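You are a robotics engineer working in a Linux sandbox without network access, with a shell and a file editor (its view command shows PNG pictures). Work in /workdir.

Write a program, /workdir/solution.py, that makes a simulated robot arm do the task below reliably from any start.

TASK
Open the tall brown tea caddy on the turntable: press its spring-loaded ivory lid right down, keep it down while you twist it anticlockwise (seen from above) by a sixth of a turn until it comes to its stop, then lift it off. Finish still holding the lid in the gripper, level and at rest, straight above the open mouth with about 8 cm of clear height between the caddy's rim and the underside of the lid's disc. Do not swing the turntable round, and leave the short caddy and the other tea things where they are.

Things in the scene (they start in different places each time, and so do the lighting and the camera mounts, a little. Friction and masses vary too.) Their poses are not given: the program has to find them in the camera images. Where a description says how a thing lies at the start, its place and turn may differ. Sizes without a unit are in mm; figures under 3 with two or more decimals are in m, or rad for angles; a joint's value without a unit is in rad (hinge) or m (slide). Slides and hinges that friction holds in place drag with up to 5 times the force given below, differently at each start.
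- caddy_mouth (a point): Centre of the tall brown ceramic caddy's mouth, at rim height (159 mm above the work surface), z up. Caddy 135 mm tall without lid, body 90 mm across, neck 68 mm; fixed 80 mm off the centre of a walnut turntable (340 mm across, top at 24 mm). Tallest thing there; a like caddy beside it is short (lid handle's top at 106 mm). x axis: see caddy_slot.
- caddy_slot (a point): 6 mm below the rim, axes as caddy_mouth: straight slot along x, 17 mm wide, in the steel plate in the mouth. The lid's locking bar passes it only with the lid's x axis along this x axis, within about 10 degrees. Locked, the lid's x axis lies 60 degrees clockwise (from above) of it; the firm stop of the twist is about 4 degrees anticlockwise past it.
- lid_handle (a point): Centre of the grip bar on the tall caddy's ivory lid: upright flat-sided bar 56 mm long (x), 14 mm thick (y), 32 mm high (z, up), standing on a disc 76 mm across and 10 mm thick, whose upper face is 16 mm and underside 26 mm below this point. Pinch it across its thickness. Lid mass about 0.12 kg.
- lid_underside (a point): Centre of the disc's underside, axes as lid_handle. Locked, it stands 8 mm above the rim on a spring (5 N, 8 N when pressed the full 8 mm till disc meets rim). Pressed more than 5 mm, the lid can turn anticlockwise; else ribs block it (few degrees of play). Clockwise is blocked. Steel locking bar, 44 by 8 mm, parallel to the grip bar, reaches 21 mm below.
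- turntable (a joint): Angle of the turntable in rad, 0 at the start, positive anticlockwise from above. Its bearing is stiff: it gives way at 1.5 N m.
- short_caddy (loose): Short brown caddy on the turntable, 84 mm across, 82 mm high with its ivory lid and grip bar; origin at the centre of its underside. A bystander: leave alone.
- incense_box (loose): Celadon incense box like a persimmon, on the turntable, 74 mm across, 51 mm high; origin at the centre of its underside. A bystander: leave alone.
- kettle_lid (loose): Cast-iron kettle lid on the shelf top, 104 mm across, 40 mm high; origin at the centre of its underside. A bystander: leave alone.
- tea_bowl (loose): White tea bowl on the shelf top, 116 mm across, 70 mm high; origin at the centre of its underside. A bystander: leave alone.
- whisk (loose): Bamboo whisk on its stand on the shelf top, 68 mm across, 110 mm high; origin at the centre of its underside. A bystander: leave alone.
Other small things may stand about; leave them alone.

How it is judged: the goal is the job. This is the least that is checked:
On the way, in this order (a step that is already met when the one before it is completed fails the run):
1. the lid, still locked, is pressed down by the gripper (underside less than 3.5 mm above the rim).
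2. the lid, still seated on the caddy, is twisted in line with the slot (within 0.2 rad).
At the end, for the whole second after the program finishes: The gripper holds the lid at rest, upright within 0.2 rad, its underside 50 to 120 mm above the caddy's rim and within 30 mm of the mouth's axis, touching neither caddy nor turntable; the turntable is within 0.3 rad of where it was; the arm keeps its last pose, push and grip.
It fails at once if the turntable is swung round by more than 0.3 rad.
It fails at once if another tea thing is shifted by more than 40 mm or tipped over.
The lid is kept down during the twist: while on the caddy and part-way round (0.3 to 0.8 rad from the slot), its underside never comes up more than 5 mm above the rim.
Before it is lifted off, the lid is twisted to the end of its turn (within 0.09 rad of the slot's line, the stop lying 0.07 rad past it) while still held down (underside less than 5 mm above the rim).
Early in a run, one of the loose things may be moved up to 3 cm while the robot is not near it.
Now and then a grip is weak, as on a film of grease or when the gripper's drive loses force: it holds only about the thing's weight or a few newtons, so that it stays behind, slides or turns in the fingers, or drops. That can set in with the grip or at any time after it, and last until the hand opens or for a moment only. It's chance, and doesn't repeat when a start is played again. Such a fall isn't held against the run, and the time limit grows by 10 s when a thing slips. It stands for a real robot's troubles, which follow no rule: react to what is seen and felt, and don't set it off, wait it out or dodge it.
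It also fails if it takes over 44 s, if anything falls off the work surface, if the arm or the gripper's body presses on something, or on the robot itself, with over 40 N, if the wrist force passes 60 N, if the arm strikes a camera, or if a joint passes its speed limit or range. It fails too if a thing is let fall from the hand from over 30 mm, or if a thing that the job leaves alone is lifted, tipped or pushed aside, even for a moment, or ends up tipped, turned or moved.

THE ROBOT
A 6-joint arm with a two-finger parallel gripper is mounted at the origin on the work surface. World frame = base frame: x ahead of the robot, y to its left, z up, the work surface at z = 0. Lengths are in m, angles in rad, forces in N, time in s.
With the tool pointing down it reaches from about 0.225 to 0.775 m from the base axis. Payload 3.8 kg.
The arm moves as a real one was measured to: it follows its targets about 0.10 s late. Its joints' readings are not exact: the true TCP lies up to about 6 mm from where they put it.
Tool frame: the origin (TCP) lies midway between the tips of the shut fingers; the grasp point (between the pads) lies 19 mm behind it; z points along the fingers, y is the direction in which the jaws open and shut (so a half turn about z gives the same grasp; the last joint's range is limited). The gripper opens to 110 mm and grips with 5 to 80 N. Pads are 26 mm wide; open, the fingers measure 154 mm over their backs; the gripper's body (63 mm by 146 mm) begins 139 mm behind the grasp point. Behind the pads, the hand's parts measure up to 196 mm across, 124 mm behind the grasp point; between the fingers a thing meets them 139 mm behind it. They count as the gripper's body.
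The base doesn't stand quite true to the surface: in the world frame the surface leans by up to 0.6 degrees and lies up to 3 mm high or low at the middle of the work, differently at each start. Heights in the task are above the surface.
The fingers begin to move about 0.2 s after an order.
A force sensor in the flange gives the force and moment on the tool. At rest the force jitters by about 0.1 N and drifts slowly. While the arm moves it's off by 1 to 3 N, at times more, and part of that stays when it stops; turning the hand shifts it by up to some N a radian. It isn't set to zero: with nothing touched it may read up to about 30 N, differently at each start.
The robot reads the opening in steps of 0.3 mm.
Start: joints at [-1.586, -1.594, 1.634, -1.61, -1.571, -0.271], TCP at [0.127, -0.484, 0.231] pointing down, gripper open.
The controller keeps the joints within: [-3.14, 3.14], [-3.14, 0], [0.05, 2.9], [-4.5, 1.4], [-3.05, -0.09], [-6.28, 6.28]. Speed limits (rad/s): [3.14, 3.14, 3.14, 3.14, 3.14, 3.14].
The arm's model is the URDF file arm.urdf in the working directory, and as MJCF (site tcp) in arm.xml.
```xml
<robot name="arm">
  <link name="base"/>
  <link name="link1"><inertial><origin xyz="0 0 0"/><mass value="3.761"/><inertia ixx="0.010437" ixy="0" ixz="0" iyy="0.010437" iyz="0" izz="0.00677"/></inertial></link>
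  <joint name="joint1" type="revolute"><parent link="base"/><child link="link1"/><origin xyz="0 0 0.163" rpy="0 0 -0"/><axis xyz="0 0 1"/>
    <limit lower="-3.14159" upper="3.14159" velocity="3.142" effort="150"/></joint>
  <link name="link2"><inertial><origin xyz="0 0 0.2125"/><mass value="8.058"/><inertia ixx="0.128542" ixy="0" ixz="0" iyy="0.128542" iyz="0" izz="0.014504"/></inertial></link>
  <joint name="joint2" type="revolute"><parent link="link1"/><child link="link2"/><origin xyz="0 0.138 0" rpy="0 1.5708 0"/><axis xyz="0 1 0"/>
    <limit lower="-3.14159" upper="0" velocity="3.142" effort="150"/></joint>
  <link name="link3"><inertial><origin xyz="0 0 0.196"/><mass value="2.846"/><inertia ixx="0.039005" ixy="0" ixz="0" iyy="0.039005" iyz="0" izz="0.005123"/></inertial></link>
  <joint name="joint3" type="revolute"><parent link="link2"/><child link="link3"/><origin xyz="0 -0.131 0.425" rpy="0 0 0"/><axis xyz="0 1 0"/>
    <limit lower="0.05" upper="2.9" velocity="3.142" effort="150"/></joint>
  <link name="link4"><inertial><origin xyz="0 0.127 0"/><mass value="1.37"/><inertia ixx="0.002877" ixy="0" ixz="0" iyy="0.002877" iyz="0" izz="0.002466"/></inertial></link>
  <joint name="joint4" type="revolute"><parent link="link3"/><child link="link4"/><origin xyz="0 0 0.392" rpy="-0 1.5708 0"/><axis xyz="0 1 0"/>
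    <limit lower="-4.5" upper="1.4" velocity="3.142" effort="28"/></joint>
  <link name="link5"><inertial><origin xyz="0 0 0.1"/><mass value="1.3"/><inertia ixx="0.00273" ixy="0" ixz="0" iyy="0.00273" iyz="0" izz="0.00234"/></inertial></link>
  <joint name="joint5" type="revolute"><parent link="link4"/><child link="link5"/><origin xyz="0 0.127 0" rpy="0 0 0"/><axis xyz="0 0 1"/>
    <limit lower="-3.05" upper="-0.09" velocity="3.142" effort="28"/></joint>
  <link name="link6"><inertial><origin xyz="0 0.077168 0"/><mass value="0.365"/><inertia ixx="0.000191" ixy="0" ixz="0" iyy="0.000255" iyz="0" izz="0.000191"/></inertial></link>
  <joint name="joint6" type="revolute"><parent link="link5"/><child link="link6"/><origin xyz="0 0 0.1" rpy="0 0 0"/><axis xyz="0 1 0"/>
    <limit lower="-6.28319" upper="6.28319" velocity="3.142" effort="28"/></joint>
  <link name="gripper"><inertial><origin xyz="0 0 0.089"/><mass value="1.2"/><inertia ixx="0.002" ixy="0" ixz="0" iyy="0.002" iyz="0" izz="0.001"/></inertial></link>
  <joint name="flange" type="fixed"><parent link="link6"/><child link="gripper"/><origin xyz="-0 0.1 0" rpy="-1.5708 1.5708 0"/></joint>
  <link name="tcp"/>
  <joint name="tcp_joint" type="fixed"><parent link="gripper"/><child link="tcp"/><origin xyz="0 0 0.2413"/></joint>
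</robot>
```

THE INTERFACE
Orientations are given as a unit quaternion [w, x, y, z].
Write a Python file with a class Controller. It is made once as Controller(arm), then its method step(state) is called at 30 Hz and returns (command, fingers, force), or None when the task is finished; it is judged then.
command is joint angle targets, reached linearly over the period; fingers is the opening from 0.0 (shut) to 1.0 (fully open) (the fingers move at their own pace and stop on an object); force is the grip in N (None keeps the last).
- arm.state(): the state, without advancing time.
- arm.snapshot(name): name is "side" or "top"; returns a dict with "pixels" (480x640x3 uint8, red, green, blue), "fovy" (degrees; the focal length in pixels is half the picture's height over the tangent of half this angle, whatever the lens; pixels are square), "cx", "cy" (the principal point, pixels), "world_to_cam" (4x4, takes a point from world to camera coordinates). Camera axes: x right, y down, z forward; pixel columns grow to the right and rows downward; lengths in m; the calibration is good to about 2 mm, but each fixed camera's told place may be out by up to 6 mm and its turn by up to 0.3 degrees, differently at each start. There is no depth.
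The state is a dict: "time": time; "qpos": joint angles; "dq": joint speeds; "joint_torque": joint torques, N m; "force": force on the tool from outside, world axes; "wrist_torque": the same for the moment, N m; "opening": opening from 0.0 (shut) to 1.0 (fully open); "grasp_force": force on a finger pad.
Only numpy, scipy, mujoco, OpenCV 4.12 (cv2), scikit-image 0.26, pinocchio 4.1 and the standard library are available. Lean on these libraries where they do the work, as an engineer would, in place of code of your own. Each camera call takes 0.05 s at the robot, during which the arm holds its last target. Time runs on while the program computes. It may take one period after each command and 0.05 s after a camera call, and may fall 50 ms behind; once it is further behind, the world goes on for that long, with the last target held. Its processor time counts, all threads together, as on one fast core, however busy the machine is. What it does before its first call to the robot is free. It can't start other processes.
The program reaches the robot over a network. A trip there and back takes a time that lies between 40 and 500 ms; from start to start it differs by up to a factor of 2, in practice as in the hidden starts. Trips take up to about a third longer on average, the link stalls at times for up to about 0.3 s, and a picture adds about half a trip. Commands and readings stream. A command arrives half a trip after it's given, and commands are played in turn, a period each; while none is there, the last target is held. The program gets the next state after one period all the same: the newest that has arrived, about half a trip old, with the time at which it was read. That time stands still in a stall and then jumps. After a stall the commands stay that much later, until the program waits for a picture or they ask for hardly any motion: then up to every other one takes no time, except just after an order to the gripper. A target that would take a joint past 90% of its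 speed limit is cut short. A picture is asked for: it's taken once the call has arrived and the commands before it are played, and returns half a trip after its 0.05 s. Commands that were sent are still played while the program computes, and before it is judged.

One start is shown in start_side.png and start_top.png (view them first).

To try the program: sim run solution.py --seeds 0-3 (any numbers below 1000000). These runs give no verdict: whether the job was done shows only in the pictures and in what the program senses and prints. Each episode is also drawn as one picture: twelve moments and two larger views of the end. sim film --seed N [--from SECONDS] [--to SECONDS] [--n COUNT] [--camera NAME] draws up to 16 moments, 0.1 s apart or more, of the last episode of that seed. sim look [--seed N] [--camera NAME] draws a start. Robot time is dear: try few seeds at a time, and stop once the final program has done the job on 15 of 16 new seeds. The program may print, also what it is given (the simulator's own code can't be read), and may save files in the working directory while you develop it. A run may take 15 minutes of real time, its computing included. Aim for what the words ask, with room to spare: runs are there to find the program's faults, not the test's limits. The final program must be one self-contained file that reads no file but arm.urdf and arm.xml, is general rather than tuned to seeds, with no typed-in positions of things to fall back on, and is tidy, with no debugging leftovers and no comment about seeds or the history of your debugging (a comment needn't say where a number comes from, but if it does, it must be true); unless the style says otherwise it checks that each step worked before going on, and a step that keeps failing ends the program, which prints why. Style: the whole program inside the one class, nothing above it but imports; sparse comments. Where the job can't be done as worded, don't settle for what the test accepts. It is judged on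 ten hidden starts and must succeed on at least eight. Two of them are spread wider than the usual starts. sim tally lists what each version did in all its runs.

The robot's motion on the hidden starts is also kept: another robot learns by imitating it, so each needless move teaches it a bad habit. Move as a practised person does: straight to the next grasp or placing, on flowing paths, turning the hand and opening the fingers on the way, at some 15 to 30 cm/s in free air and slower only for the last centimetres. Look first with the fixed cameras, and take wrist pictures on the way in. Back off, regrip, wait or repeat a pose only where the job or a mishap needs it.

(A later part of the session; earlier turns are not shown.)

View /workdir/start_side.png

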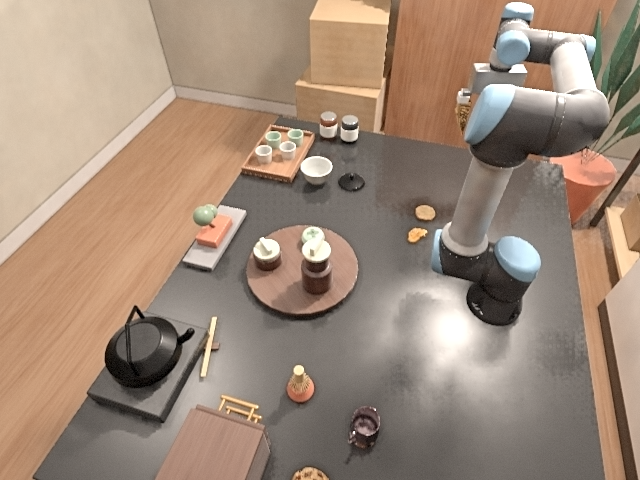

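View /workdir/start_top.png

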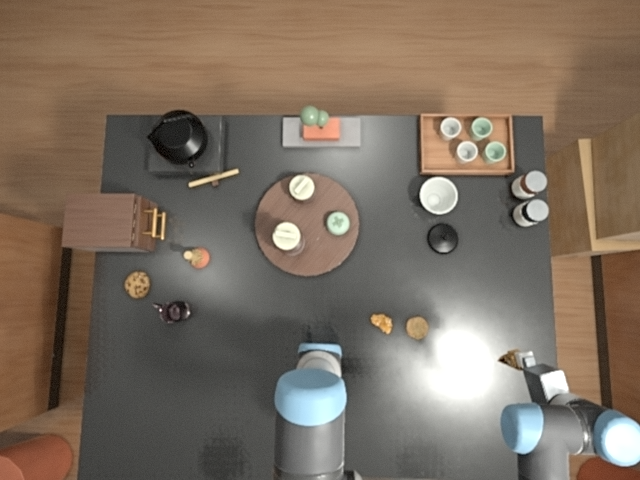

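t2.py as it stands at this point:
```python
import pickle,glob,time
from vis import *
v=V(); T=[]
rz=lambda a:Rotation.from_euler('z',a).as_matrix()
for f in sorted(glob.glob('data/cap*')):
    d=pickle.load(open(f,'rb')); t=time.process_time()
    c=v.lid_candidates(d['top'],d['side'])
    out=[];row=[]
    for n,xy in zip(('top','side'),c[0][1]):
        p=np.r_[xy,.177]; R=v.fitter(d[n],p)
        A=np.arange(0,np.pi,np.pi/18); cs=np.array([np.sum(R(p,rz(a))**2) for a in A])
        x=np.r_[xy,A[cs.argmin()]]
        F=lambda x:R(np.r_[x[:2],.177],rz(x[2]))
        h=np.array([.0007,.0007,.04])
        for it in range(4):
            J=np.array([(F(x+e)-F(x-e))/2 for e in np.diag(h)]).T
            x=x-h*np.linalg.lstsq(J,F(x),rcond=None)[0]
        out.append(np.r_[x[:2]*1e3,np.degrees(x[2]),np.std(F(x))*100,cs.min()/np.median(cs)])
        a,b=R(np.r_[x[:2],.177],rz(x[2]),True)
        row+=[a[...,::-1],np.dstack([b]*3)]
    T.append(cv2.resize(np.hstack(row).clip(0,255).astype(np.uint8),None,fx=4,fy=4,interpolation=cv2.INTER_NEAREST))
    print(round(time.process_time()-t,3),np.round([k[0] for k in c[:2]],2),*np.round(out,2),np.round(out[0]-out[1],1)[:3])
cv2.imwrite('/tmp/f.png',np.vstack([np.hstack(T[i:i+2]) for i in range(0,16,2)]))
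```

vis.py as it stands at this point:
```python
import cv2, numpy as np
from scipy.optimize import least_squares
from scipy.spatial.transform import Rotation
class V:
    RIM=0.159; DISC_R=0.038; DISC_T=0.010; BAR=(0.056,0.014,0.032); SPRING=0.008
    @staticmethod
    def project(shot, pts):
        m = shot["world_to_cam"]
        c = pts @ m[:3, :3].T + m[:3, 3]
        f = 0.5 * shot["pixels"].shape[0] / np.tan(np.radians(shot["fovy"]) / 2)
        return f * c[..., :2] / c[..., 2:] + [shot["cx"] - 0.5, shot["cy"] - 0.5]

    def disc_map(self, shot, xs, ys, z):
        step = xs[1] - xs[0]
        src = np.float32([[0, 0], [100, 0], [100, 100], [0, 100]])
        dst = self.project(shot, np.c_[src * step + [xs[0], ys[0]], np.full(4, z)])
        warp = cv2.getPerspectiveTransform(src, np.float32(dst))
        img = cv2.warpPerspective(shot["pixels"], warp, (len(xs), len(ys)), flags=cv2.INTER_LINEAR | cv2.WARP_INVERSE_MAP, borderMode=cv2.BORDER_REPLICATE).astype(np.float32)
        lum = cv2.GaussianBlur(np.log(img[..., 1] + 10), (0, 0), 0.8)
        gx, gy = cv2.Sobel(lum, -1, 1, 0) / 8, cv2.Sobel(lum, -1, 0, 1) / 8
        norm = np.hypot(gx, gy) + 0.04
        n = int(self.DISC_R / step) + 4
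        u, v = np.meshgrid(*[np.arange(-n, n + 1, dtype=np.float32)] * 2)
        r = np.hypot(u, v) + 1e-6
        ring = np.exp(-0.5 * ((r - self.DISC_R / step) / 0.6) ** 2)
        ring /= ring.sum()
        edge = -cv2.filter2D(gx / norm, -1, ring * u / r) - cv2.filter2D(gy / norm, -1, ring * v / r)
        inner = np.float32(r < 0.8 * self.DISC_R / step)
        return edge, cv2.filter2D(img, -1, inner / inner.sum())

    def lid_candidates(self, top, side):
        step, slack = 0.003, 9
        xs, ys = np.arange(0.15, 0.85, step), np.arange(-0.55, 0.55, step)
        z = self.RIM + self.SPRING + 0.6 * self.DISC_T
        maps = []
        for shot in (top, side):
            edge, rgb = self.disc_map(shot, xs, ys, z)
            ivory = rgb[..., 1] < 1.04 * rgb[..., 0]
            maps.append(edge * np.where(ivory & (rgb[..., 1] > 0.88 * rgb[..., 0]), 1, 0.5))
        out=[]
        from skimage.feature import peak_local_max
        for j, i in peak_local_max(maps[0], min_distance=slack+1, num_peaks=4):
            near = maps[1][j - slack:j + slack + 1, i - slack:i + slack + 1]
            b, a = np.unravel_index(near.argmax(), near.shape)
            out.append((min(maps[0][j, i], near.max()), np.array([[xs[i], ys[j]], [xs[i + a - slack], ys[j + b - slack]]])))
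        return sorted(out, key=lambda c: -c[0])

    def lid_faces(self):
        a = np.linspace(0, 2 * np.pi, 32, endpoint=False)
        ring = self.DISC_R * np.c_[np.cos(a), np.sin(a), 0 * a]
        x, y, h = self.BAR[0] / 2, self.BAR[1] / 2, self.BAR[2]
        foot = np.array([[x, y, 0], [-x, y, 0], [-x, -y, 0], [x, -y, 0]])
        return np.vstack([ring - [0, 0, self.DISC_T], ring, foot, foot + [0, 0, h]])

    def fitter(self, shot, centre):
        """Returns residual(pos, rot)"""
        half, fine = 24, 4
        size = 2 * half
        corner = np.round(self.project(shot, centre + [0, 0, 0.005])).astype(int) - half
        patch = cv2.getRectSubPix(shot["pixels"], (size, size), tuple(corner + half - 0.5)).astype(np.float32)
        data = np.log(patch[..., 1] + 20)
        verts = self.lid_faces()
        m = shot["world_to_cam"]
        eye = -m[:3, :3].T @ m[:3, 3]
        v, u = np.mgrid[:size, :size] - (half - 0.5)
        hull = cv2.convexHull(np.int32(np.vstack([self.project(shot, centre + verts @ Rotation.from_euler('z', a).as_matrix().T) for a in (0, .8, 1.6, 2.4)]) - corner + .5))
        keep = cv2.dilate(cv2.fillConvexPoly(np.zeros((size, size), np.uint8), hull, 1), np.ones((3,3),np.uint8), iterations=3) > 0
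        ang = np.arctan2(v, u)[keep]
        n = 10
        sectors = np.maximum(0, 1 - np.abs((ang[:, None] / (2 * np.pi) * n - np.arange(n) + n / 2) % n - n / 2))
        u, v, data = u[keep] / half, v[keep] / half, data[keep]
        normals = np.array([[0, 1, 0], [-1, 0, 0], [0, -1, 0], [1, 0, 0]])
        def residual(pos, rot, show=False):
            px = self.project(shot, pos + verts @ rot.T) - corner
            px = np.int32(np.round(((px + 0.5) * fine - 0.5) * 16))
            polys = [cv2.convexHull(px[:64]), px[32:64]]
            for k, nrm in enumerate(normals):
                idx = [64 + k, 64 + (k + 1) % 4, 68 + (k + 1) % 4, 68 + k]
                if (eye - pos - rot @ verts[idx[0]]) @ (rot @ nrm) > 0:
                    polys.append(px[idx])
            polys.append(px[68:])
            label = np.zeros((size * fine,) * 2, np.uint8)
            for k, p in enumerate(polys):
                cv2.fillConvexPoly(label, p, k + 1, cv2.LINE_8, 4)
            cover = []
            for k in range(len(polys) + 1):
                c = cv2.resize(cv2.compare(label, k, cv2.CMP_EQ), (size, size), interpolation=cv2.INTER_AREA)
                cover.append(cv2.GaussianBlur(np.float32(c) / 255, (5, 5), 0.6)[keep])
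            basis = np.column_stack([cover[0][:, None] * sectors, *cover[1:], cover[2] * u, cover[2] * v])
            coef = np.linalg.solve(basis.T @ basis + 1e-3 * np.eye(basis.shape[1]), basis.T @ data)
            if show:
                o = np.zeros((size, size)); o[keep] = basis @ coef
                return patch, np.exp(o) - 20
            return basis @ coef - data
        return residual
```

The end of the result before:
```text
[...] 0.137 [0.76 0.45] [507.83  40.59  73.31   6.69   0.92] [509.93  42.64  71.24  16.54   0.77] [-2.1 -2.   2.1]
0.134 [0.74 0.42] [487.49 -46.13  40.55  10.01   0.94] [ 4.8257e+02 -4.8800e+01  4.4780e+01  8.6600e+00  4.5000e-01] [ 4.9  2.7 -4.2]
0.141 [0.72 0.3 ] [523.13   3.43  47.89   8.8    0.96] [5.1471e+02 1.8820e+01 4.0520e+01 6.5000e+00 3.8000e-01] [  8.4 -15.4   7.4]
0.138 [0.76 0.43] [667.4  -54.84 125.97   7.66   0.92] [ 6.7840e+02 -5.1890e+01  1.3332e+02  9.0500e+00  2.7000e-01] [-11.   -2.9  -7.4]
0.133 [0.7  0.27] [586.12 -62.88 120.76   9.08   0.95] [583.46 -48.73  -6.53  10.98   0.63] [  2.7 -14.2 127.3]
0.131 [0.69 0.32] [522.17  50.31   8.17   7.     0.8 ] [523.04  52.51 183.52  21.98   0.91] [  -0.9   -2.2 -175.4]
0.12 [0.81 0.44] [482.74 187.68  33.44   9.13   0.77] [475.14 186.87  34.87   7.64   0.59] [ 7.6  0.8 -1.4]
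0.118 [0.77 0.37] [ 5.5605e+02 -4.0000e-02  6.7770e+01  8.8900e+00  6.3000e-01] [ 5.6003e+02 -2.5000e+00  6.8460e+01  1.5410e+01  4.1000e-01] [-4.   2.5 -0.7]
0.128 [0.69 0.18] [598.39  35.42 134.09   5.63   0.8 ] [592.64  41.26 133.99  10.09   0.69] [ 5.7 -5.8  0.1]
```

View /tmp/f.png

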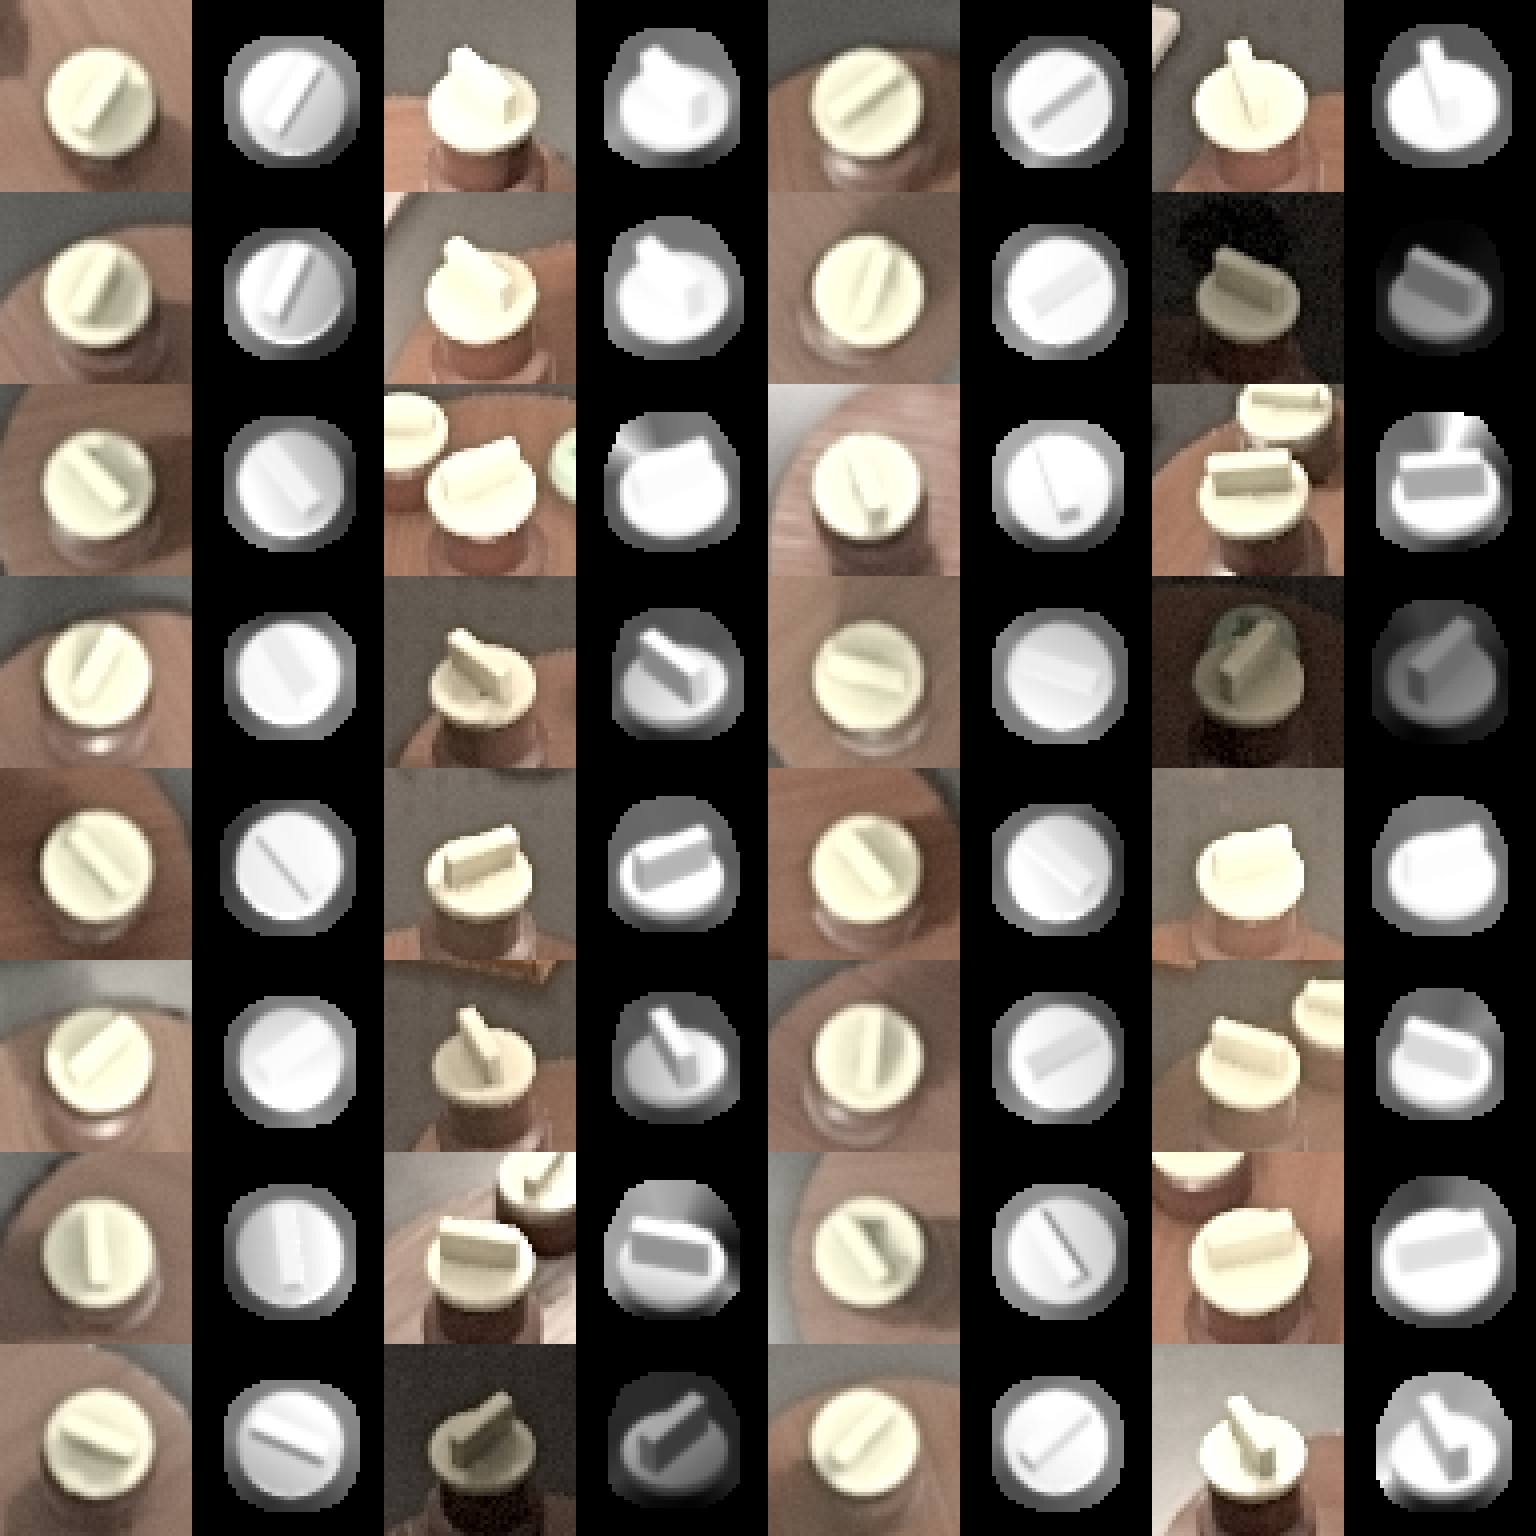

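```bash
cd /workdir; python - <<'E'
s=open('vis.py').read()
s=s.replace("data = np.log(patch[..., 1] + 20)","data = patch[..., 2] / patch[half-6:half+6,half-6:half+6,2].mean()").replace("np.exp(o) - 20","o*200")
s+='''
    def bar_edges(self, shot, pos, yaws):
        """edge evidence"""
        along, across = np.meshgrid(np.linspace(-0.022, 0.022, 15), np.arange(-0.013, 0.0131, 0.001))
        c, s = np.cos(yaws)[:, None, None], np.sin(yaws)[:, None, None]
        pts = pos + np.stack(np.broadcast_arrays(c * along - s * across, s * along + c * across, self.BAR[2]), -1)
        px = np.float32(self.project(shot, pts)).reshape(len(yaws), -1, 2)
        val = cv2.remap(np.float32(shot["pixels"]) @ np.float32([.25,.25,.5]), px, None, cv2.INTER_CUBIC).reshape(len(yaws), *along.shape)
        g = np.diff(val, axis=1)
        return (np.median(g,axis=2) ** 2).sum(1)
'''
open('vis.py','w').write(s)
s=open('t2.py').read()
s=s.replace("        a,b=R(","        if n=='top':\n            Y=np.radians(np.arange(180)); e=v.bar_edges(d[n],np.r_[x[:2],.177],Y); e=gaussian_filter1d(e,3,mode='wrap'); k=e.argmax(); far=np.abs((np.arange(180)-k+90)%180-90)>25; ey=(k,round(e.max()/e[far].max(),1))\n        a,b=R(").replace("v=V()","from scipy.ndimage import gaussian_filter1d\nnp.set_printoptions(suppress=True)\nv=V()").replace("[:3])","[:3],*ey, 'diff',round((ey[0]-out[1][2]+90)%180-90,1))")
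open('t2.py','w').write(s)
E
OMP_NUM_THREADS=1 python t2.py
```

```text
0.175 [0.71 0.63] [521.29  22.48 149.79   6.44   0.56] [520.78  27.71 147.22   5.99   0.35] [ 0.5 -5.2  2.6] 148 151.3 diff 0.8
0.165 [0.77 0.25] [663.12  71.6  128.93   5.93   0.52] [652.06  75.99 128.53   6.04   0.26] [11.1 -4.4  0.4] 130 58.1 diff 1.5
0.152 [0.73 0.36] [658.17 103.48 156.55   8.7    0.6 ] [657.83 111.69 152.03   5.04   0.28] [ 0.3 -8.2  4.5] 153 7.8 diff 1.0
0.159 [0.76 0.49] [438.46 -95.17 119.9    6.29   0.96] [439.6  -98.77 160.58   9.83   0.42] [ -1.1   3.6 -40.7] 160 61.3 diff -0.6
0.151 [0.74 0.45] [554.13  47.12  43.39   7.33   0.77] [554.21  51.32  45.02  10.09   0.61] [-0.1 -4.2 -1.6] 43 28.0 diff -2.0
0.159 [0.75 0.51] [634.77  59.23  21.64   5.16   0.69] [638.3   64.58  20.98  13.64   0.75] [-3.5 -5.4  0.7] 21 108.1 diff 0.0
0.15 [0.74 0.2 ] [655.75 -27.04 149.4    6.25   0.94] [656.71 -18.44 151.58  11.24   0.44] [-1.  -8.6 -2.2] 152 57.2 diff 0.4
0.161 [0.76 0.45] [507.45  40.76  76.55   6.28   0.91] [509.32  43.92  72.42  12.8    0.6 ] [-1.9 -3.2  4.1] 77 17.6 diff 4.6
0.146 [0.74 0.42] [487.   -46.53  41.44   6.38   0.8 ] [482.11 -47.8   46.09   8.07   0.44] [ 4.9  1.3 -4.6] 42 64.6 diff -4.1
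0.14 [0.72 0.3 ] [523.22   4.03  31.44   6.68   0.85] [514.52  19.09  40.71   5.88   0.39] [  8.7 -15.1  -9.3] 38 95.1 diff -2.7
0.152 [0.76 0.43] [667.25 -55.13 132.29   6.16   0.77] [678.16 -51.41 132.63   9.09   0.27] [-10.9  -3.7  -0.3] 132 137.6 diff -0.6
0.138 [0.7  0.27] [586.   -62.52 122.92   8.51   0.96] [583.03 -48.14 174.85   9.68   0.65] [  3.  -14.4 -51.9] 176 63.5 diff 1.1
0.154 [0.69 0.32] [522.49  49.9    7.6    6.2    0.67] [523.04  52.6  184.11  17.82   0.86] [  -0.6   -2.7 -176.5] 4 74.9 diff -0.1
0.149 [0.81 0.44] [482.82 187.76  36.64   9.15   0.73] [475.   187.08  35.46   5.87   0.51] [7.8 0.7 1.2] 34 27.3 diff -1.5
0.135 [0.77 0.37] [555.92  -0.15  68.74   8.37   0.52] [559.91  -2.11  69.17  18.43   0.35] [-4.   2.  -0.4] 69 19.1 diff -0.2
0.152 [0.69 0.18] [598.13  35.19 136.28   4.61   0.65] [592.01  42.54 134.07   6.53   0.47] [ 6.1 -7.4  2.2] 138 60.8 diff 3.9
```

```bash
cd /workdir; cat > exp1.py <<'E'
import sys, pickle, time
import numpy as np, mujoco
from scipy.ndimage import gaussian_filter1d
E
cat vis.py >> exp1.py; cat >> exp1.py <<'E'
class Controller(V):
    DT=1/30
    def __init__(self, arm):
        self.arm=arm
        self.model=mujoco.MjModel.from_xml_path('arm.xml'); self.data=mujoco.MjData(self.model)
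        import skimage.feature; skimage.feature.peak_local_max
        self.s=arm.state(); self.q=self.s['qpos'].copy()
        self.pos,R=self.fk(self.q); self.yaw=np.arctan2(R[1,0],R[0,0])
        self.op=1.;self.grip=10;self.log=[];self.ph=''
        self.g=self.run()
    def fk(self,q):
        self.data.qpos[:]=q; mujoco.mj_kinematics(self.model,self.data); mujoco.mj_comPos(self.model,self.data)
        return self.data.site_xpos[0].copy(), self.data.site_xmat[0].reshape(3,3).copy()
    def ik(self):
        c,s=np.cos(self.yaw),np.sin(self.yaw); Rt=np.array([[c,s,0],[s,-c,0],[0,0,-1]]); J=np.zeros((6,6))
        for _ in range(3):
            p,R=self.fk(self.q); mujoco.mj_jacSite(self.model,self.data,J[:3],J[3:],0)
            self.q=self.q+np.linalg.solve(J,np.r_[self.pos-p,Rotation.from_matrix(Rt@R.T).as_rotvec()])
    def step(self,s):
        self.s=s
        try: next(self.g)
        except StopIteration:
            pickle.dump(self.log,open(f'data/log_{time.time_ns()}.pkl','wb')); return None
        self.ik(); p,R=self.fk(s['qpos'])
        self.log.append(dict(s,ph=self.ph,cp=self.pos.copy(),cy=self.yaw,p=p,y=np.arctan2(R[1,0],R[0,0]),op=self.op,grip=self.grip))
        return self.q,self.op,self.grip
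    def wait(self,n):
        for _ in range(n): yield
    def run(self):
        d={n:self.arm.snapshot(n) for n in ('top','side')}
        c=self.lid_candidates(d['top'],d['side'])[0][1]
        Y=np.radians(np.arange(180)); yaw=Y[gaussian_filter1d(self.bar_edges(d['top'],np.r_[c[0],.177],Y),3,mode='wrap').argmax()]
        xy=c.mean(0); yaw=self.yaw+(yaw-self.yaw+np.pi/2)%np.pi-np.pi/2
        print(c,yaw,self.yaw)
        p0=self.pos.copy(); y0=self.yaw; g=np.r_[xy,.177+.012]; self.ph='app'; self.op=.42
        for t in np.linspace(0,1,105):
            u=t**3*(10-15*t+6*t*t)
            P=[p0,np.r_[(p0[:2]+g[:2])/2,.28],g+[0,0,.1],g+[0,0,.08],g]
            self.pos=sum(b*u**k*(1-u)**(4-k)*p for k,(b,p) in enumerate(zip((1,4,6,4,1),P))); w=min(1,t/.75); self.yaw=y0+(yaw-y0)*w*w*(3-2*w)
            yield
        yield from self.wait(8)
        f0=self.s['force'].copy(); t0=self.s['wrist_torque'].copy(); F=lambda:self.s['force']-f0
        self.ph='touch'
        for i in range(90):
            if F()[2]>3.5: break
            self.pos[2]-=.015*self.DT; yield
        yield from self.wait(10)
        self.ph='close'; self.op=0
        for i in range(60):
            self.pos[:2]+=np.clip(F()[:2]*.0003,-.01,.01)*self.DT; yield
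        self.ph='firm'; self.grip=35
        for i in range(25):
            self.pos[:2]+=np.clip(F()[:2]*.0002,-.01,.01)*self.DT; yield
        self.ph='press'
        for i in range(90):
            if F()[2]>12: break
            self.pos[2]-=.005*self.DT; yield
        yield from self.wait(15)
        self.ph='twist'
        for i in range(130):
            if abs(self.s['wrist_torque'][2]-t0[2])>.7: break
            self.yaw+=.3*self.DT
            self.pos+=np.clip((F()-[0,0,14])*.0002,-.01,.01)*self.DT; yield
        yield from self.wait(15)
        self.ph='back'
        for i in range(10):
            self.yaw-=.008; yield
        self.ph='lift'
        for i in range(90):
            if F()[2]<-10: break
            self.pos[2]+=.001; self.pos[:2]+=np.clip(F()[:2]*.0002,-.01,.01)*self.DT; yield
        yield from self.wait(15)
E
cat > plot.py <<'E'
import pickle,glob,sys,numpy as np,cv2
def panel(t,Y,name,ph,W=1500,H=170):
    im=np.full((H,W,3),255,np.uint8); Y=np.array(Y,float); lo,hi=Y.min(),Y.max()+1e-9
    X=((t-t[0])/(t[-1]-t[0])*(W-70)+60).astype(int); fy=lambda y:(H-8-(y-lo)/(hi-lo)*(H-24))
    for v in np.linspace(lo,hi,5): cv2.line(im,(60,int(fy(v))),(W,int(fy(v))),(225,)*3); cv2.putText(im,'%.2f'%v,(0,int(fy(v))+4),0,.4,(0,0,0))
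    for i in range(len(t)):
        if i==0 or ph[i]!=ph[i-1]: cv2.line(im,(X[i],0),(X[i],H),(170,)*3); cv2.putText(im,'%s %.1f'%(ph[i],t[i]),(X[i]+2,H-2),0,.35,(90,)*3)
    for y,c in zip(Y,[(0,0,255),(0,160,0),(255,0,0),(0,0,0)]): cv2.polylines(im,[np.c_[X,fy(y)].astype(np.int32)],False,c,1,cv2.LINE_AA)
    cv2.putText(im,name,(70,12),0,.45,(0,0,0)); return im
f=sys.argv[1] if len(sys.argv)>1 else sorted(glob.glob('data/log*'))[-1]
L=pickle.load(open(f,'rb')); k=next(i for i,l in enumerate(L) if l['ph']!=L[0]['ph']); z=L[k]; L=L[max(0,k-25):]
g=lambda n:np.array([l[n] for l in L]); t=g('time'); ph=g('ph'); y=g('y'); c,s=np.cos(y),np.sin(y)
rot=lambda v:np.array([c*v[:,0]+s*v[:,1],-s*v[:,0]+c*v[:,1],v[:,2]])
cv2.imwrite('/tmp/p.png',np.vstack([panel(t,*a,ph) for a in [(rot(g('force')-z['force']),'F (bar,across,z)'),(rot(g('wrist_torque')-z['wrist_torque']),'T'),
 (np.r_[(g('cp')-z['cp']).T[:2],(g('p')-z['cp']).T[:2]]*1e3,'xy cmd, meas'),(np.array([g('cp')[:,2],g('p')[:,2]]).clip(0,.2)*1e3,'z'),([g('cy')-z['cy'],np.unwrap(y)-np.unwrap(y)[0]],'yaw'),([g('opening')*110,g('grasp_force')],'open, grasp')]]))
E
sim run exp1.py --seeds 0; python plot.py
```

View /tmp/p.png

```text
seed 0: ran (20.07 s)
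  peaks (forces smoothed over 0.04 s; joint_speed as a share of its limit): {'wrist_N': 19.37, 'joint_speed': 0.45}
  printed:
    [[0.663 0.071]
     [0.651 0.077]] 2.251474735072685 1.826592980385659
seed 0 drawn, picture: /workdir/pics/film_17_0.png
1 run
```

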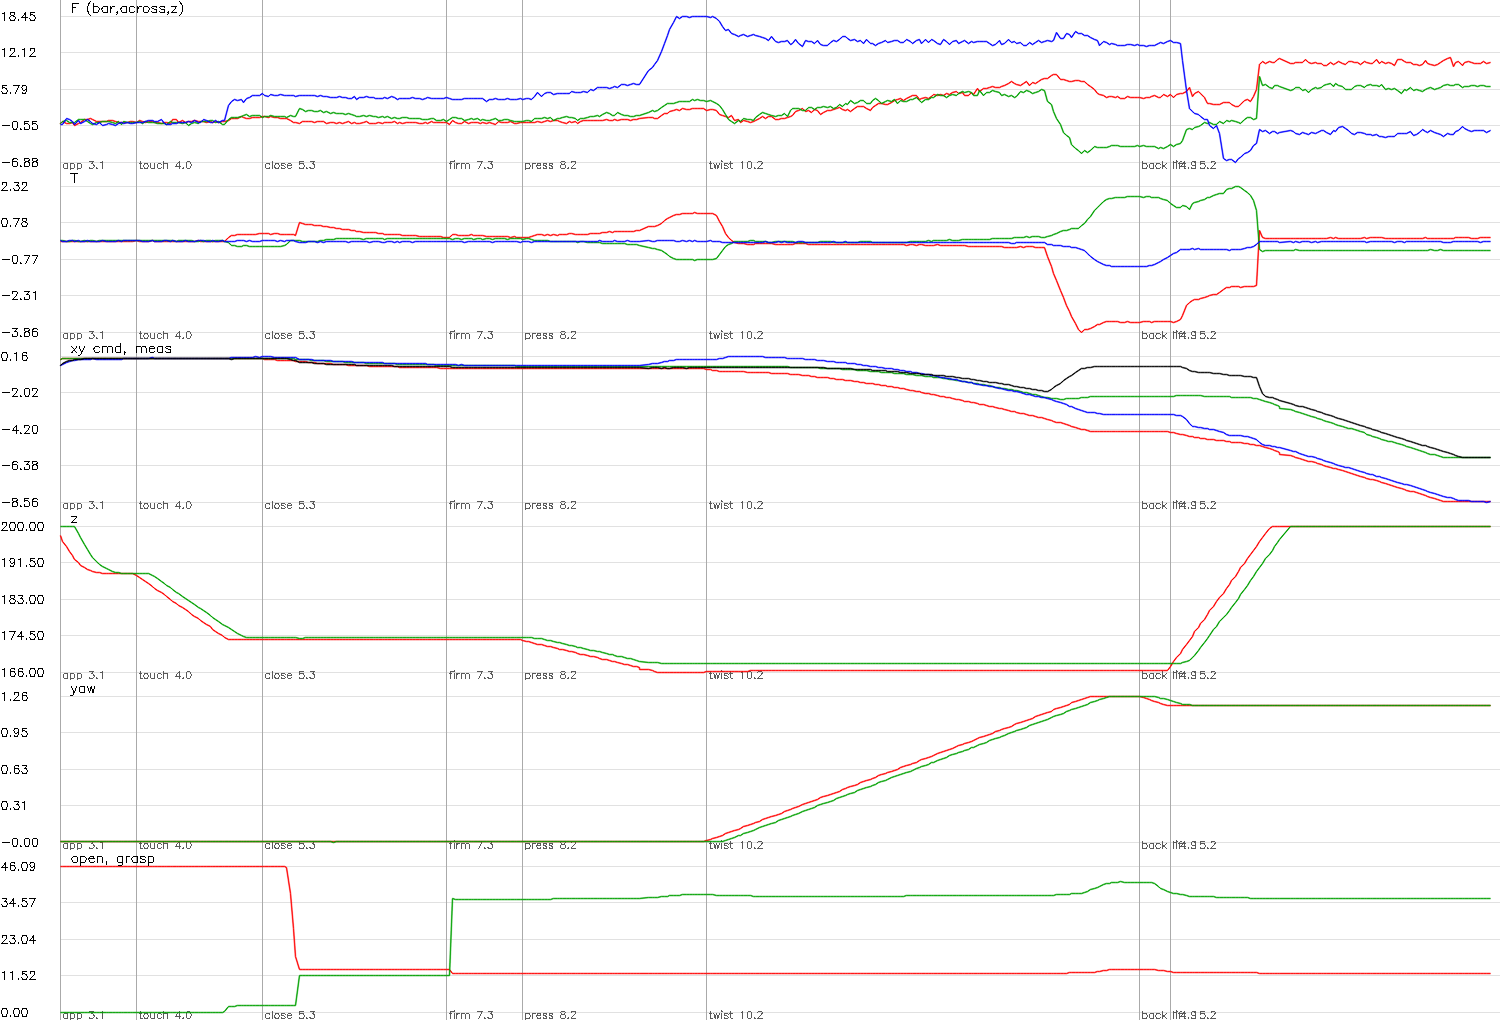

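View /workdir/pics/film_17_0.png

```bash
cd /workdir; cat > t3.py <<'E'
import pickle,glob,numpy as np,sys
np.set_printoptions(suppress=True,precision=2,linewidth=200)
L=pickle.load(open(sorted(glob.glob('data/log*'))[-1],'rb'))
for i,l in enumerate(L):
    if i%12==0 or (13.6<l['time']<16.1 and i%2==0):
        c,s=np.cos(l['y']),np.sin(l['y']); R=np.array([[c,s,0],[-s,c,0],[0,0,1]])
        print('%5.2f %-6s'%(l['time'],l['ph']),'%.3f'%l['y'],l['force'],R@l['force'],l['wrist_torque'],R@l['wrist_torque'],(l['p']-l['cp'])*1e3,'%.1f %.1f %.1f'%(l['p'][2]*1e3,l['opening']*110,l['grasp_force']))
E
python t3.py
```

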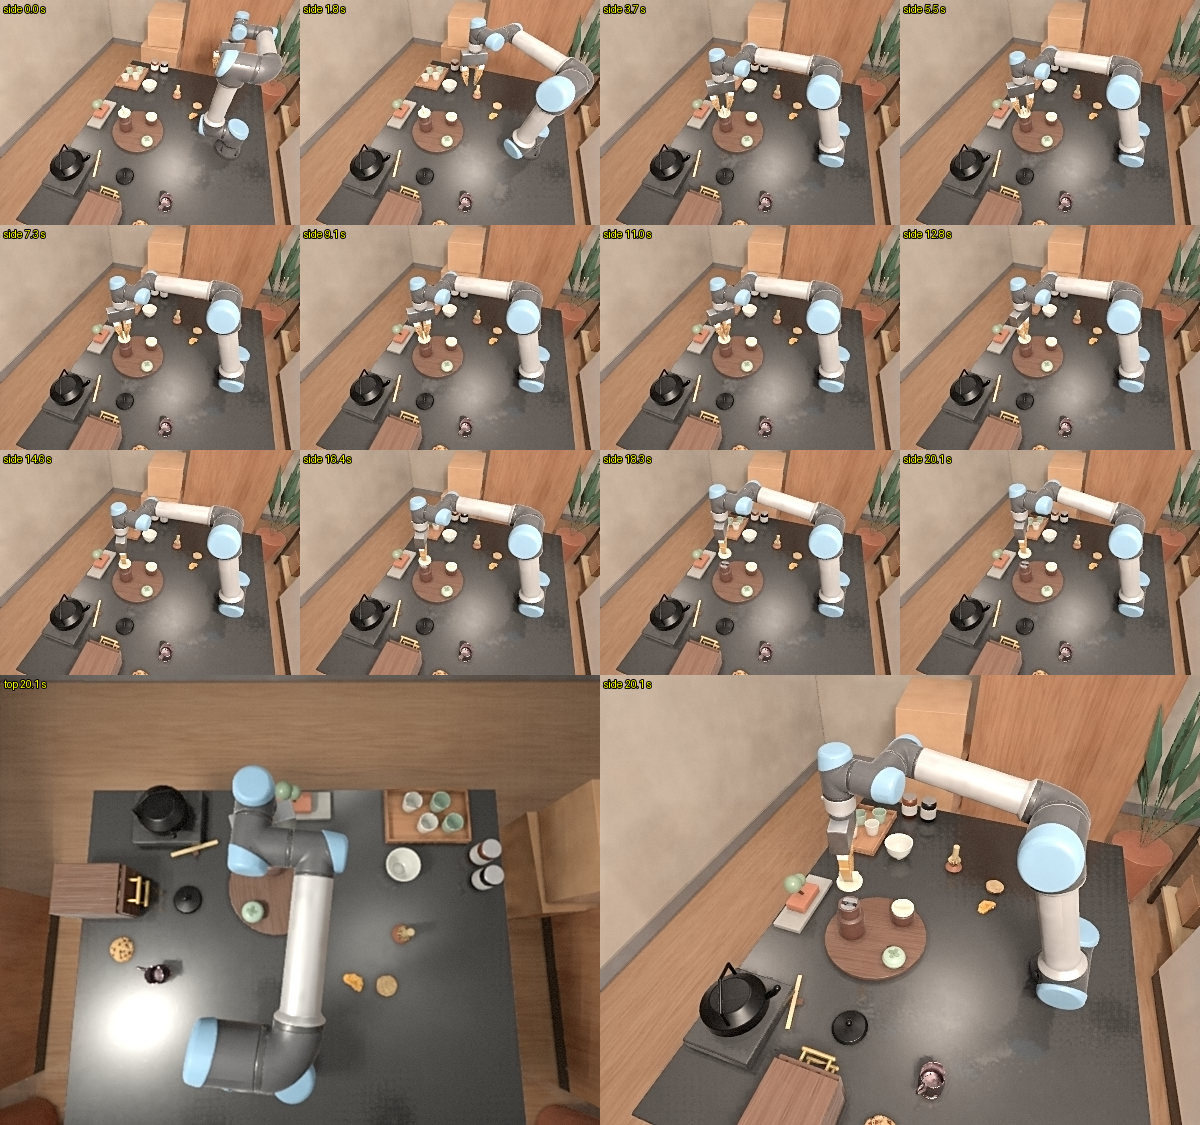

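```text
 0.00 app    1.827 [  3.49   6.44 -10.77] [  5.35  -5.01 -10.77] [ 0.22 -0.22 -0.06] [-0.27 -0.16 -0.06] [0. 0. 0.] 231.1 110.1 0.0
 0.62 app    1.834 [  2.6    6.04 -11.19] [  5.15  -4.09 -11.19] [ 0.15 -0.16 -0.07] [-0.19 -0.1  -0.07] [-11.46 -11.98  -2.13] 231.4 64.7 0.0
 1.02 app    1.882 [  2.9    5.81 -11.3 ] [  4.64  -4.54 -11.3 ] [ 0.08 -0.07 -0.06] [-0.09 -0.06 -0.06] [-47.98 -50.64  -7.74] 238.2 46.1 0.0
 1.42 app    1.964 [  0.4    6.   -12.56] [  5.38  -2.67 -12.56] [ 0.14 -0.06 -0.07] [-0.11 -0.1  -0.07] [-79.83 -85.3   -9.16] 254.6 46.1 0.0
 1.82 app    2.062 [  0.44   7.36 -12.02] [  6.28  -3.86 -12.02] [ 0.28 -0.16 -0.07] [-0.27 -0.17 -0.07] [-78.25 -84.11  -2.57] 270.4 46.1 0.0
 2.22 app    2.154 [ -1.16   6.03 -10.28] [  5.68  -2.35 -10.28] [ 0.37 -0.17 -0.06] [-0.35 -0.21 -0.06] [-44.05 -47.07   8.29] 270.7 46.1 0.0
 2.62 app    2.223 [ -0.63   6.8  -10.76] [  5.79  -3.63 -10.76] [ 0.34 -0.12 -0.07] [-0.3  -0.19 -0.07] [-12.24 -12.91  15.94] 250.2 46.1 0.0
 3.02 app    2.251 [ -1.64   5.24 -10.04] [  5.11  -2.02 -10.04] [ 0.26 -0.06 -0.07] [-0.2  -0.17 -0.07] [-1.17 -1.21 14.32] 219.1 46.1 0.0
 3.42 app    2.251 [ -1.82   6.36 -10.63] [  6.09  -2.59 -10.63] [ 0.24 -0.03 -0.06] [-0.18 -0.17 -0.06] [-0.05 -0.01  5.32] 195.6 46.1 0.0
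 3.82 app    2.251 [ -1.03   6.49 -10.82] [  5.69  -3.28 -10.82] [ 0.23 -0.03 -0.07] [-0.17 -0.16 -0.07] [-0.02 -0.    0.05] 189.1 46.1 0.0
 4.21 touch  2.251 [ -0.98   6.4  -10.64] [  5.59  -3.27 -10.64] [ 0.26 -0.04 -0.06] [-0.2  -0.17 -0.06] [ 0.03 -0.    2.74] 187.7 46.1 0.0
 4.61 touch  2.251 [ -1.44   6.59 -10.43] [  6.03  -3.02 -10.43] [ 0.24 -0.02 -0.06] [-0.17 -0.18 -0.06] [ 0.   -0.    2.75] 181.8 46.1 0.0
 5.02 touch  2.251 [-2.27  6.26 -7.12] [ 6.29 -2.18 -7.12] [ 0.23  0.29 -0.06] [ 0.08 -0.36 -0.06] [ 0.09 -0.02  2.34] 175.8 46.1 1.8
 5.42 close  2.251 [-2.59  6.28 -6.28] [ 6.51 -1.94 -6.28] [ 0.22  0.37 -0.04] [ 0.15 -0.41 -0.04] [ 0.15 -0.01  0.43] 173.9 46.1 2.1
 5.82 close  2.251 [-2.83  5.28 -6.04] [ 5.88 -1.12 -6.04] [-0.19  0.56 -0.11] [ 0.55 -0.21 -0.11] [ 0.13 -0.17  0.42] 173.9 13.3 11.7
 6.22 close  2.251 [-2.39  5.15 -6.39] [ 5.51 -1.39 -6.39] [-0.15  0.32 -0.09] [ 0.34 -0.08 -0.09] [ 0.2  -0.15  0.45] 173.9 13.3 11.6
 6.61 close  2.251 [-1.78  5.74 -6.69] [ 5.58 -2.23 -6.69] [-0.06  0.18 -0.09] [ 0.18 -0.07 -0.09] [ 0.21 -0.13  0.45] 173.9 13.3 11.7
 7.02 close  2.251 [-1.75  5.87 -6.66] [ 5.66 -2.33 -6.66] [ 0.01  0.09 -0.09] [ 0.06 -0.07 -0.09] [ 0.22 -0.1   0.45] 173.9 13.3 11.6
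 7.42 firm   2.251 [-2.05  6.03 -6.85] [ 5.98 -2.2  -6.85] [ 0.02  0.16 -0.08] [ 0.11 -0.11 -0.08] [ 0.21 -0.11  0.46] 174.0 12.1 35.8
 7.82 firm   2.251 [-1.48  6.1  -6.75] [ 5.67 -2.69 -6.75] [ 0.05  0.07 -0.1 ] [ 0.03 -0.08 -0.1 ] [ 0.2  -0.11  0.46] 174.0 12.1 35.6
 8.22 press  2.251 [-1.47  5.94 -6.65] [ 5.54 -2.59 -6.65] [ 0.06  0.06 -0.09] [ 0.01 -0.08 -0.09] [ 0.21 -0.11  0.78] 173.9 12.1 35.6
 8.61 press  2.251 [-1.92  5.74 -5.8 ] [ 5.67 -2.12 -5.8 ] [ 0.07  0.21 -0.09] [ 0.11 -0.19 -0.09] [ 0.21 -0.1   1.46] 172.6 12.1 35.7
 9.01 press  2.251 [-2.3   5.87 -4.8 ] [ 6.01 -1.9  -4.8 ] [ 0.08  0.29 -0.05] [ 0.17 -0.25 -0.05] [ 0.22 -0.1   1.51] 170.7 12.1 35.7
 9.42 press  2.251 [-2.5   5.88 -4.17] [ 6.14 -1.76 -4.17] [ 0.07  0.42 -0.07] [ 0.28 -0.32 -0.07] [ 0.22 -0.11  1.54] 168.7 12.1 35.8
 9.82 press  2.251 [-5.14  5.8   6.61] [7.74 0.35 6.61] [ 0.11  1.29 -0.05] [ 0.94 -0.9  -0.05] [ 0.52 -0.11  1.9 ] 167.9 12.1 36.9
10.22 twist  2.251 [-5.59  5.62  7.49] [7.89 0.81 7.49] [ 0.11  1.4  -0.05] [ 1.02 -0.97 -0.05] [ 0.62 -0.1   1.83] 167.9 12.1 36.9
10.62 twist  2.334 [-1.66  5.97  4.17] [ 5.47 -2.93  4.17] [ 0.34 -0.1  -0.12] [-0.31 -0.17 -0.12] [ 0.93 -0.07  1.71] 167.9 12.1 36.6
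11.02 twist  2.454 [-2.74  5.61  3.3 ] [ 5.68 -2.59  3.3 ] [ 0.36 -0.07 -0.1 ] [-0.32 -0.17 -0.1 ] [ 0.94 -0.02  1.68] 168.0 12.1 36.5
11.41 twist  2.571 [-3.81  4.78  2.83] [ 5.79 -1.96  2.83] [ 0.38 -0.06 -0.13] [-0.36 -0.15 -0.13] [1.01 0.01 1.7 ] 168.0 12.1 36.5
11.82 twist  2.694 [-5.17  4.27  3.24] [ 6.51 -1.61  3.24] [ 0.4  -0.04 -0.11] [-0.38 -0.13 -0.11] [1.04 0.05 1.68] 168.0 12.1 36.6
12.22 twist  2.814 [-6.07  3.71  3.47] [ 6.94 -1.56  3.47] [ 0.41 -0.01 -0.11] [-0.39 -0.12 -0.11] [1.08 0.09 1.7 ] 168.0 12.1 36.6
12.62 twist  2.934 [-6.58  3.06  3.55] [ 7.07 -1.64  3.55] [ 0.4  -0.04 -0.11] [-0.4  -0.04 -0.11] [1.12 0.12 1.68] 167.9 12.1 36.6
13.02 twist  3.054 [-6.35  1.29  2.85] [ 6.44 -0.73  2.85] [ 0.44 -0.08 -0.13] [-0.45  0.04 -0.13] [1.15 0.21 1.68] 167.9 12.1 36.7
13.41 twist  -3.112 [-7.43  1.2   2.99] [ 7.39 -1.42  2.99] [ 0.5  -0.1  -0.13] [-0.5   0.12 -0.13] [1.21 0.27 1.71] 168.0 12.1 36.8
13.62 twist  -3.049 [-7.48  0.49  2.49] [ 7.4  -1.18  2.49] [ 0.51 -0.14 -0.14] [-0.49  0.19 -0.14] [1.23 0.27 1.7 ] 167.9 12.1 36.8
13.68 twist  -3.029 [-7.03  0.28  3.07] [ 6.96 -1.07  3.07] [ 0.5  -0.15 -0.14] [-0.48  0.2  -0.14] [1.22 0.3  1.71] 168.0 12.1 36.8
13.75 twist  -3.009 [-7.31  0.26  3.09] [ 7.21 -1.22  3.09] [ 0.52 -0.16 -0.13] [-0.49  0.22 -0.13] [1.23 0.31 1.72] 167.9 12.1 36.8
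13.82 twist  -2.989 [-7.68 -0.49  3.08] [ 7.66 -0.68  3.08] [ 0.52 -0.13 -0.12] [-0.49  0.21 -0.12] [1.23 0.33 1.71] 167.9 12.1 36.8
13.88 twist  -2.972 [-8.17  1.37  3.47] [ 7.82 -2.73  3.47] [ 0.91 -0.1  -0.19] [-0.88  0.25 -0.19] [1.24 0.37 1.7 ] 167.9 12.1 36.8
13.94 twist  -2.952 [-8.95  2.89  3.38] [ 8.25 -4.53  3.38] [ 1.61 -0.   -0.24] [-1.58  0.31 -0.24] [1.24 0.65 1.7 ] 167.9 12.1 36.9
14.02 twist  -2.929 [-8.57  5.09  3.82] [ 7.3  -6.79  3.82] [ 2.37  0.06 -0.25] [-2.33  0.44 -0.25] [1.21 0.94 1.69] 167.9 12.1 37.0
14.08 twist  -2.909 [-8.9   6.88  4.74] [ 7.07 -8.75  4.74] [ 2.99  0.19 -0.27] [-2.95  0.51 -0.27] [1.17 1.19 1.68] 167.9 12.1 37.1
14.14 twist  -2.891 [-9.02  8.29  3.97] [  6.69 -10.26   3.97] [ 3.46  0.29 -0.33] [-3.42  0.58 -0.33] [1.15 1.39 1.69] 168.0 12.3 37.3
14.22 twist  -2.869 [-9.54  9.03  4.69] [  6.75 -11.27   4.69] [ 3.97  0.48 -0.36] [-3.95  0.61 -0.36] [1.1  1.63 1.68] 168.0 12.3 37.4
14.28 twist  -2.851 [-9.34  8.94  4.36] [  6.38 -11.24   4.36] [ 4.04  0.34 -0.48] [-3.97  0.83 -0.48] [1.1  1.74 1.68] 168.0 12.3 37.8
14.34 twist  -2.831 [-8.69  8.95  3.94] [  5.54 -11.17   3.94] [ 4.07  0.12 -0.7 ] [-3.91  1.13 -0.7 ] [1.15 1.75 1.68] 168.0 12.6 38.5
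14.42 twist  -2.809 [-7.36  8.84  3.41] [  4.07 -10.75   3.41] [ 4.05 -0.2  -0.9 ] [-3.76  1.51 -0.9 ] [1.09 1.79 1.69] 168.0 12.8 39.3
14.48 twist  -2.789 [-7.08  8.75  3.2 ] [  3.63 -10.66   3.2 ] [ 4.05 -0.4  -1.03] [-3.66  1.77 -1.03] [1.05 1.81 1.69] 168.0 13.1 40.2
14.55 twist  -2.777 [-6.9   8.6   2.82] [  3.38 -10.5    2.82] [ 4.07 -0.47 -1.11] [-3.63  1.89 -1.11] [1.02 1.82 1.69] 168.0 13.3 40.7
14.62 twist  -2.773 [-6.72  8.47  2.8 ] [  3.22 -10.32   2.8 ] [ 4.09 -0.49 -1.13] [-3.64  1.93 -1.13] [1.02 1.82 1.69] 168.0 13.3 40.9
14.68 twist  -2.772 [-6.66  8.64  2.53] [  3.09 -10.46   2.53] [ 4.1  -0.5  -1.12] [-3.64  1.95 -1.12] [1.02 1.83 1.69] 168.0 13.3 41.0
14.75 twist  -2.772 [-6.84  8.54  2.7 ] [  3.29 -10.43   2.7 ] [ 4.1  -0.52 -1.14] [-3.63  1.97 -1.14] [1.02 1.82 1.69] 168.0 13.3 41.0
14.82 twist  -2.772 [-6.76  8.6   2.56] [  3.19 -10.47   2.56] [ 4.1  -0.5  -1.14] [-3.64  1.95 -1.14] [1.02 1.82 1.69] 168.0 13.3 41.0
14.88 back   -2.772 [-6.7   8.67  2.65] [  3.11 -10.51   2.65] [ 4.11 -0.5  -1.13] [-3.65  1.95 -1.13] [1.02 1.82 1.69] 168.0 13.3 41.0
14.95 back   -2.772 [-6.79  8.65  2.47] [  3.2  -10.52   2.47] [ 4.1  -0.51 -1.14] [-3.64  1.95 -1.14] [1.02 1.83 1.69] 168.0 13.3 41.0
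15.01 back   -2.773 [-6.95  8.54  2.64] [  3.41 -10.47   2.64] [ 4.11 -0.5  -1.09] [-3.65  1.95 -1.09] [1.02 1.82 1.69] 168.0 13.3 40.9
15.08 back   -2.784 [-6.96  9.05  3.  ] [  3.35 -10.91   3.  ] [ 4.06 -0.54 -0.96] [-3.61  1.93 -0.96] [1.03 1.82 1.69] 168.0 13.1 39.7
15.14 back   -2.796 [-7.37  8.87  2.88] [  3.93 -10.84   2.88] [ 4.04 -0.5  -0.82] [-3.63  1.83 -0.82] [1.03 1.81 1.69] 168.0 13.1 38.6
15.21 lift   -2.811 [-7.07  8.34  3.39] [  3.98 -10.19   3.39] [ 3.96 -0.42 -0.66] [-3.61  1.69 -0.66] [1.06 1.78 0.7 ] 168.0 12.8 37.7
15.28 lift   -2.827 [-7.03  8.48  3.12] [  4.06 -10.24   3.12] [ 3.93 -0.3  -0.52] [-3.64  1.5  -0.52] [ 1.09  1.74 -1.3 ] 168.0 12.6 37.3
15.34 lift   -2.841 [-6.91  7.88  0.01] [ 4.28 -9.57  0.01] [ 3.68 -0.51 -0.4 ] [-3.36  1.58 -0.4 ] [ 1.08  1.7  -3.21] 168.1 12.3 37.0
15.42 lift   -2.849 [-7.37  5.53 -8.38] [ 5.46 -7.42 -8.38] [ 3.1  -0.55 -0.43] [-2.8   1.43 -0.43] [ 0.75  1.49 -4.54] 168.8 12.3 36.6
15.47 lift   -2.850 [-6.26  5.73 -9.24] [ 4.35 -7.29 -9.24] [ 3.07 -0.85 -0.4 ] [-2.7  1.7 -0.4] [ 0.63  1.43 -5.42] 169.9 12.3 36.4
15.54 lift   -2.851 [-6.09  5.32 -9.82] [ 4.31 -6.84 -9.82] [ 3.03 -0.94 -0.4 ] [-2.64  1.77 -0.4 ] [ 0.66  1.42 -5.59] 171.7 12.3 36.4
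15.62 lift   -2.851 [ -4.41   5.5  -10.24] [  2.65  -6.53 -10.24] [ 2.99 -1.08 -0.4 ] [-2.55  1.9  -0.4 ] [ 0.63  1.4  -5.43] 173.9 12.3 36.3
15.68 lift   -2.851 [ -4.32   5.69 -11.89] [  2.51  -6.69 -11.89] [ 2.94 -1.2  -0.41] [-2.47  1.99 -0.41] [ 0.6   1.38 -5.52] 175.8 12.3 36.3
15.75 lift   -2.851 [ -4.22   5.24 -12.61] [  2.55  -6.23 -12.61] [ 2.9  -1.32 -0.41] [-2.4   2.1  -0.41] [ 0.57  1.34 -5.6 ] 177.7 12.3 36.2
15.82 lift   -2.851 [ -4.5    4.97 -17.37] [  2.89  -6.05 -17.37] [ 2.75 -1.51 -0.43] [-2.2   2.24 -0.43] [ 0.38  1.3  -5.95] 179.4 12.3 36.1
15.88 lift   -2.851 [ -4.19   5.11 -17.19] [  2.55  -6.09 -17.19] [ 2.73 -1.59 -0.43] [-2.16  2.3  -0.43] [ 0.38  1.29 -6.37] 181.0 12.3 36.1
15.95 lift   -2.851 [ -3.95   5.54 -17.11] [  2.2   -6.44 -17.11] [ 2.75 -1.68 -0.41] [-2.16  2.4  -0.41] [ 0.4   1.28 -6.15] 183.2 12.3 36.1
16.02 lift   -2.851 [ -4.72   4.72 -16.24] [  3.18  -5.87 -16.24] [ 2.7  -1.51 -0.38] [-2.15  2.22 -0.38] [ 0.42  1.27 -6.12] 185.2 12.3 36.0
16.08 lift   -2.851 [ -4.52   4.45 -15.61] [  3.06  -5.56 -15.61] [ 2.61 -1.29 -0.32] [-2.13  1.99 -0.32] [ 0.4   1.27 -6.08] 187.3 12.3 36.0
16.22 lift   -2.851 [ -9.42  -2.89 -12.4 ] [  9.85   0.08 -12.4 ] [-0.05  0.36 -0.08] [-0.06 -0.36 -0.08] [ 0.14  0.41 -5.98] 191.3 12.1 35.9
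16.62 lift   -2.852 [ -9.51  -2.56 -12.89] [  9.85  -0.27 -12.89] [ 0.02  0.34 -0.1 ] [-0.11 -0.32 -0.1 ] [ 0.28  0.38 -6.5 ] 202.8 12.1 35.9
17.01 lift   -2.852 [ -9.14  -3.17 -12.32] [  9.67   0.43 -12.32] [-0.01  0.34 -0.08] [-0.09 -0.33 -0.08] [ 0.29  0.41 -6.93] 214.4 12.1 35.9
17.41 lift   -2.852 [ -9.24  -2.79 -13.04] [  9.65   0.03 -13.04] [-0.01  0.33 -0.09] [-0.09 -0.32 -0.09] [ 0.3   0.41 -6.92] 226.4 12.1 35.9
17.82 lift   -2.852 [ -9.5   -2.45 -12.39] [  9.8   -0.36 -12.39] [ 0.02  0.34 -0.09] [-0.12 -0.32 -0.09] [ 0.31  0.37 -6.67] 238.7 12.1 35.9
18.22 lift   -2.852 [ -9.92  -3.21 -12.76] [ 10.43   0.24 -12.76] [ 0.01  0.35 -0.1 ] [-0.11 -0.34 -0.1 ] [ 0.24  0.32 -5.67] 250.7 12.1 35.9
18.61 lift   -2.852 [ -9.45  -2.83 -12.15] [  9.86   0.02 -12.15] [-0.01  0.34 -0.08] [-0.09 -0.33 -0.08] [-0.05  0.01 -0.16] 256.2 12.1 35.9
```

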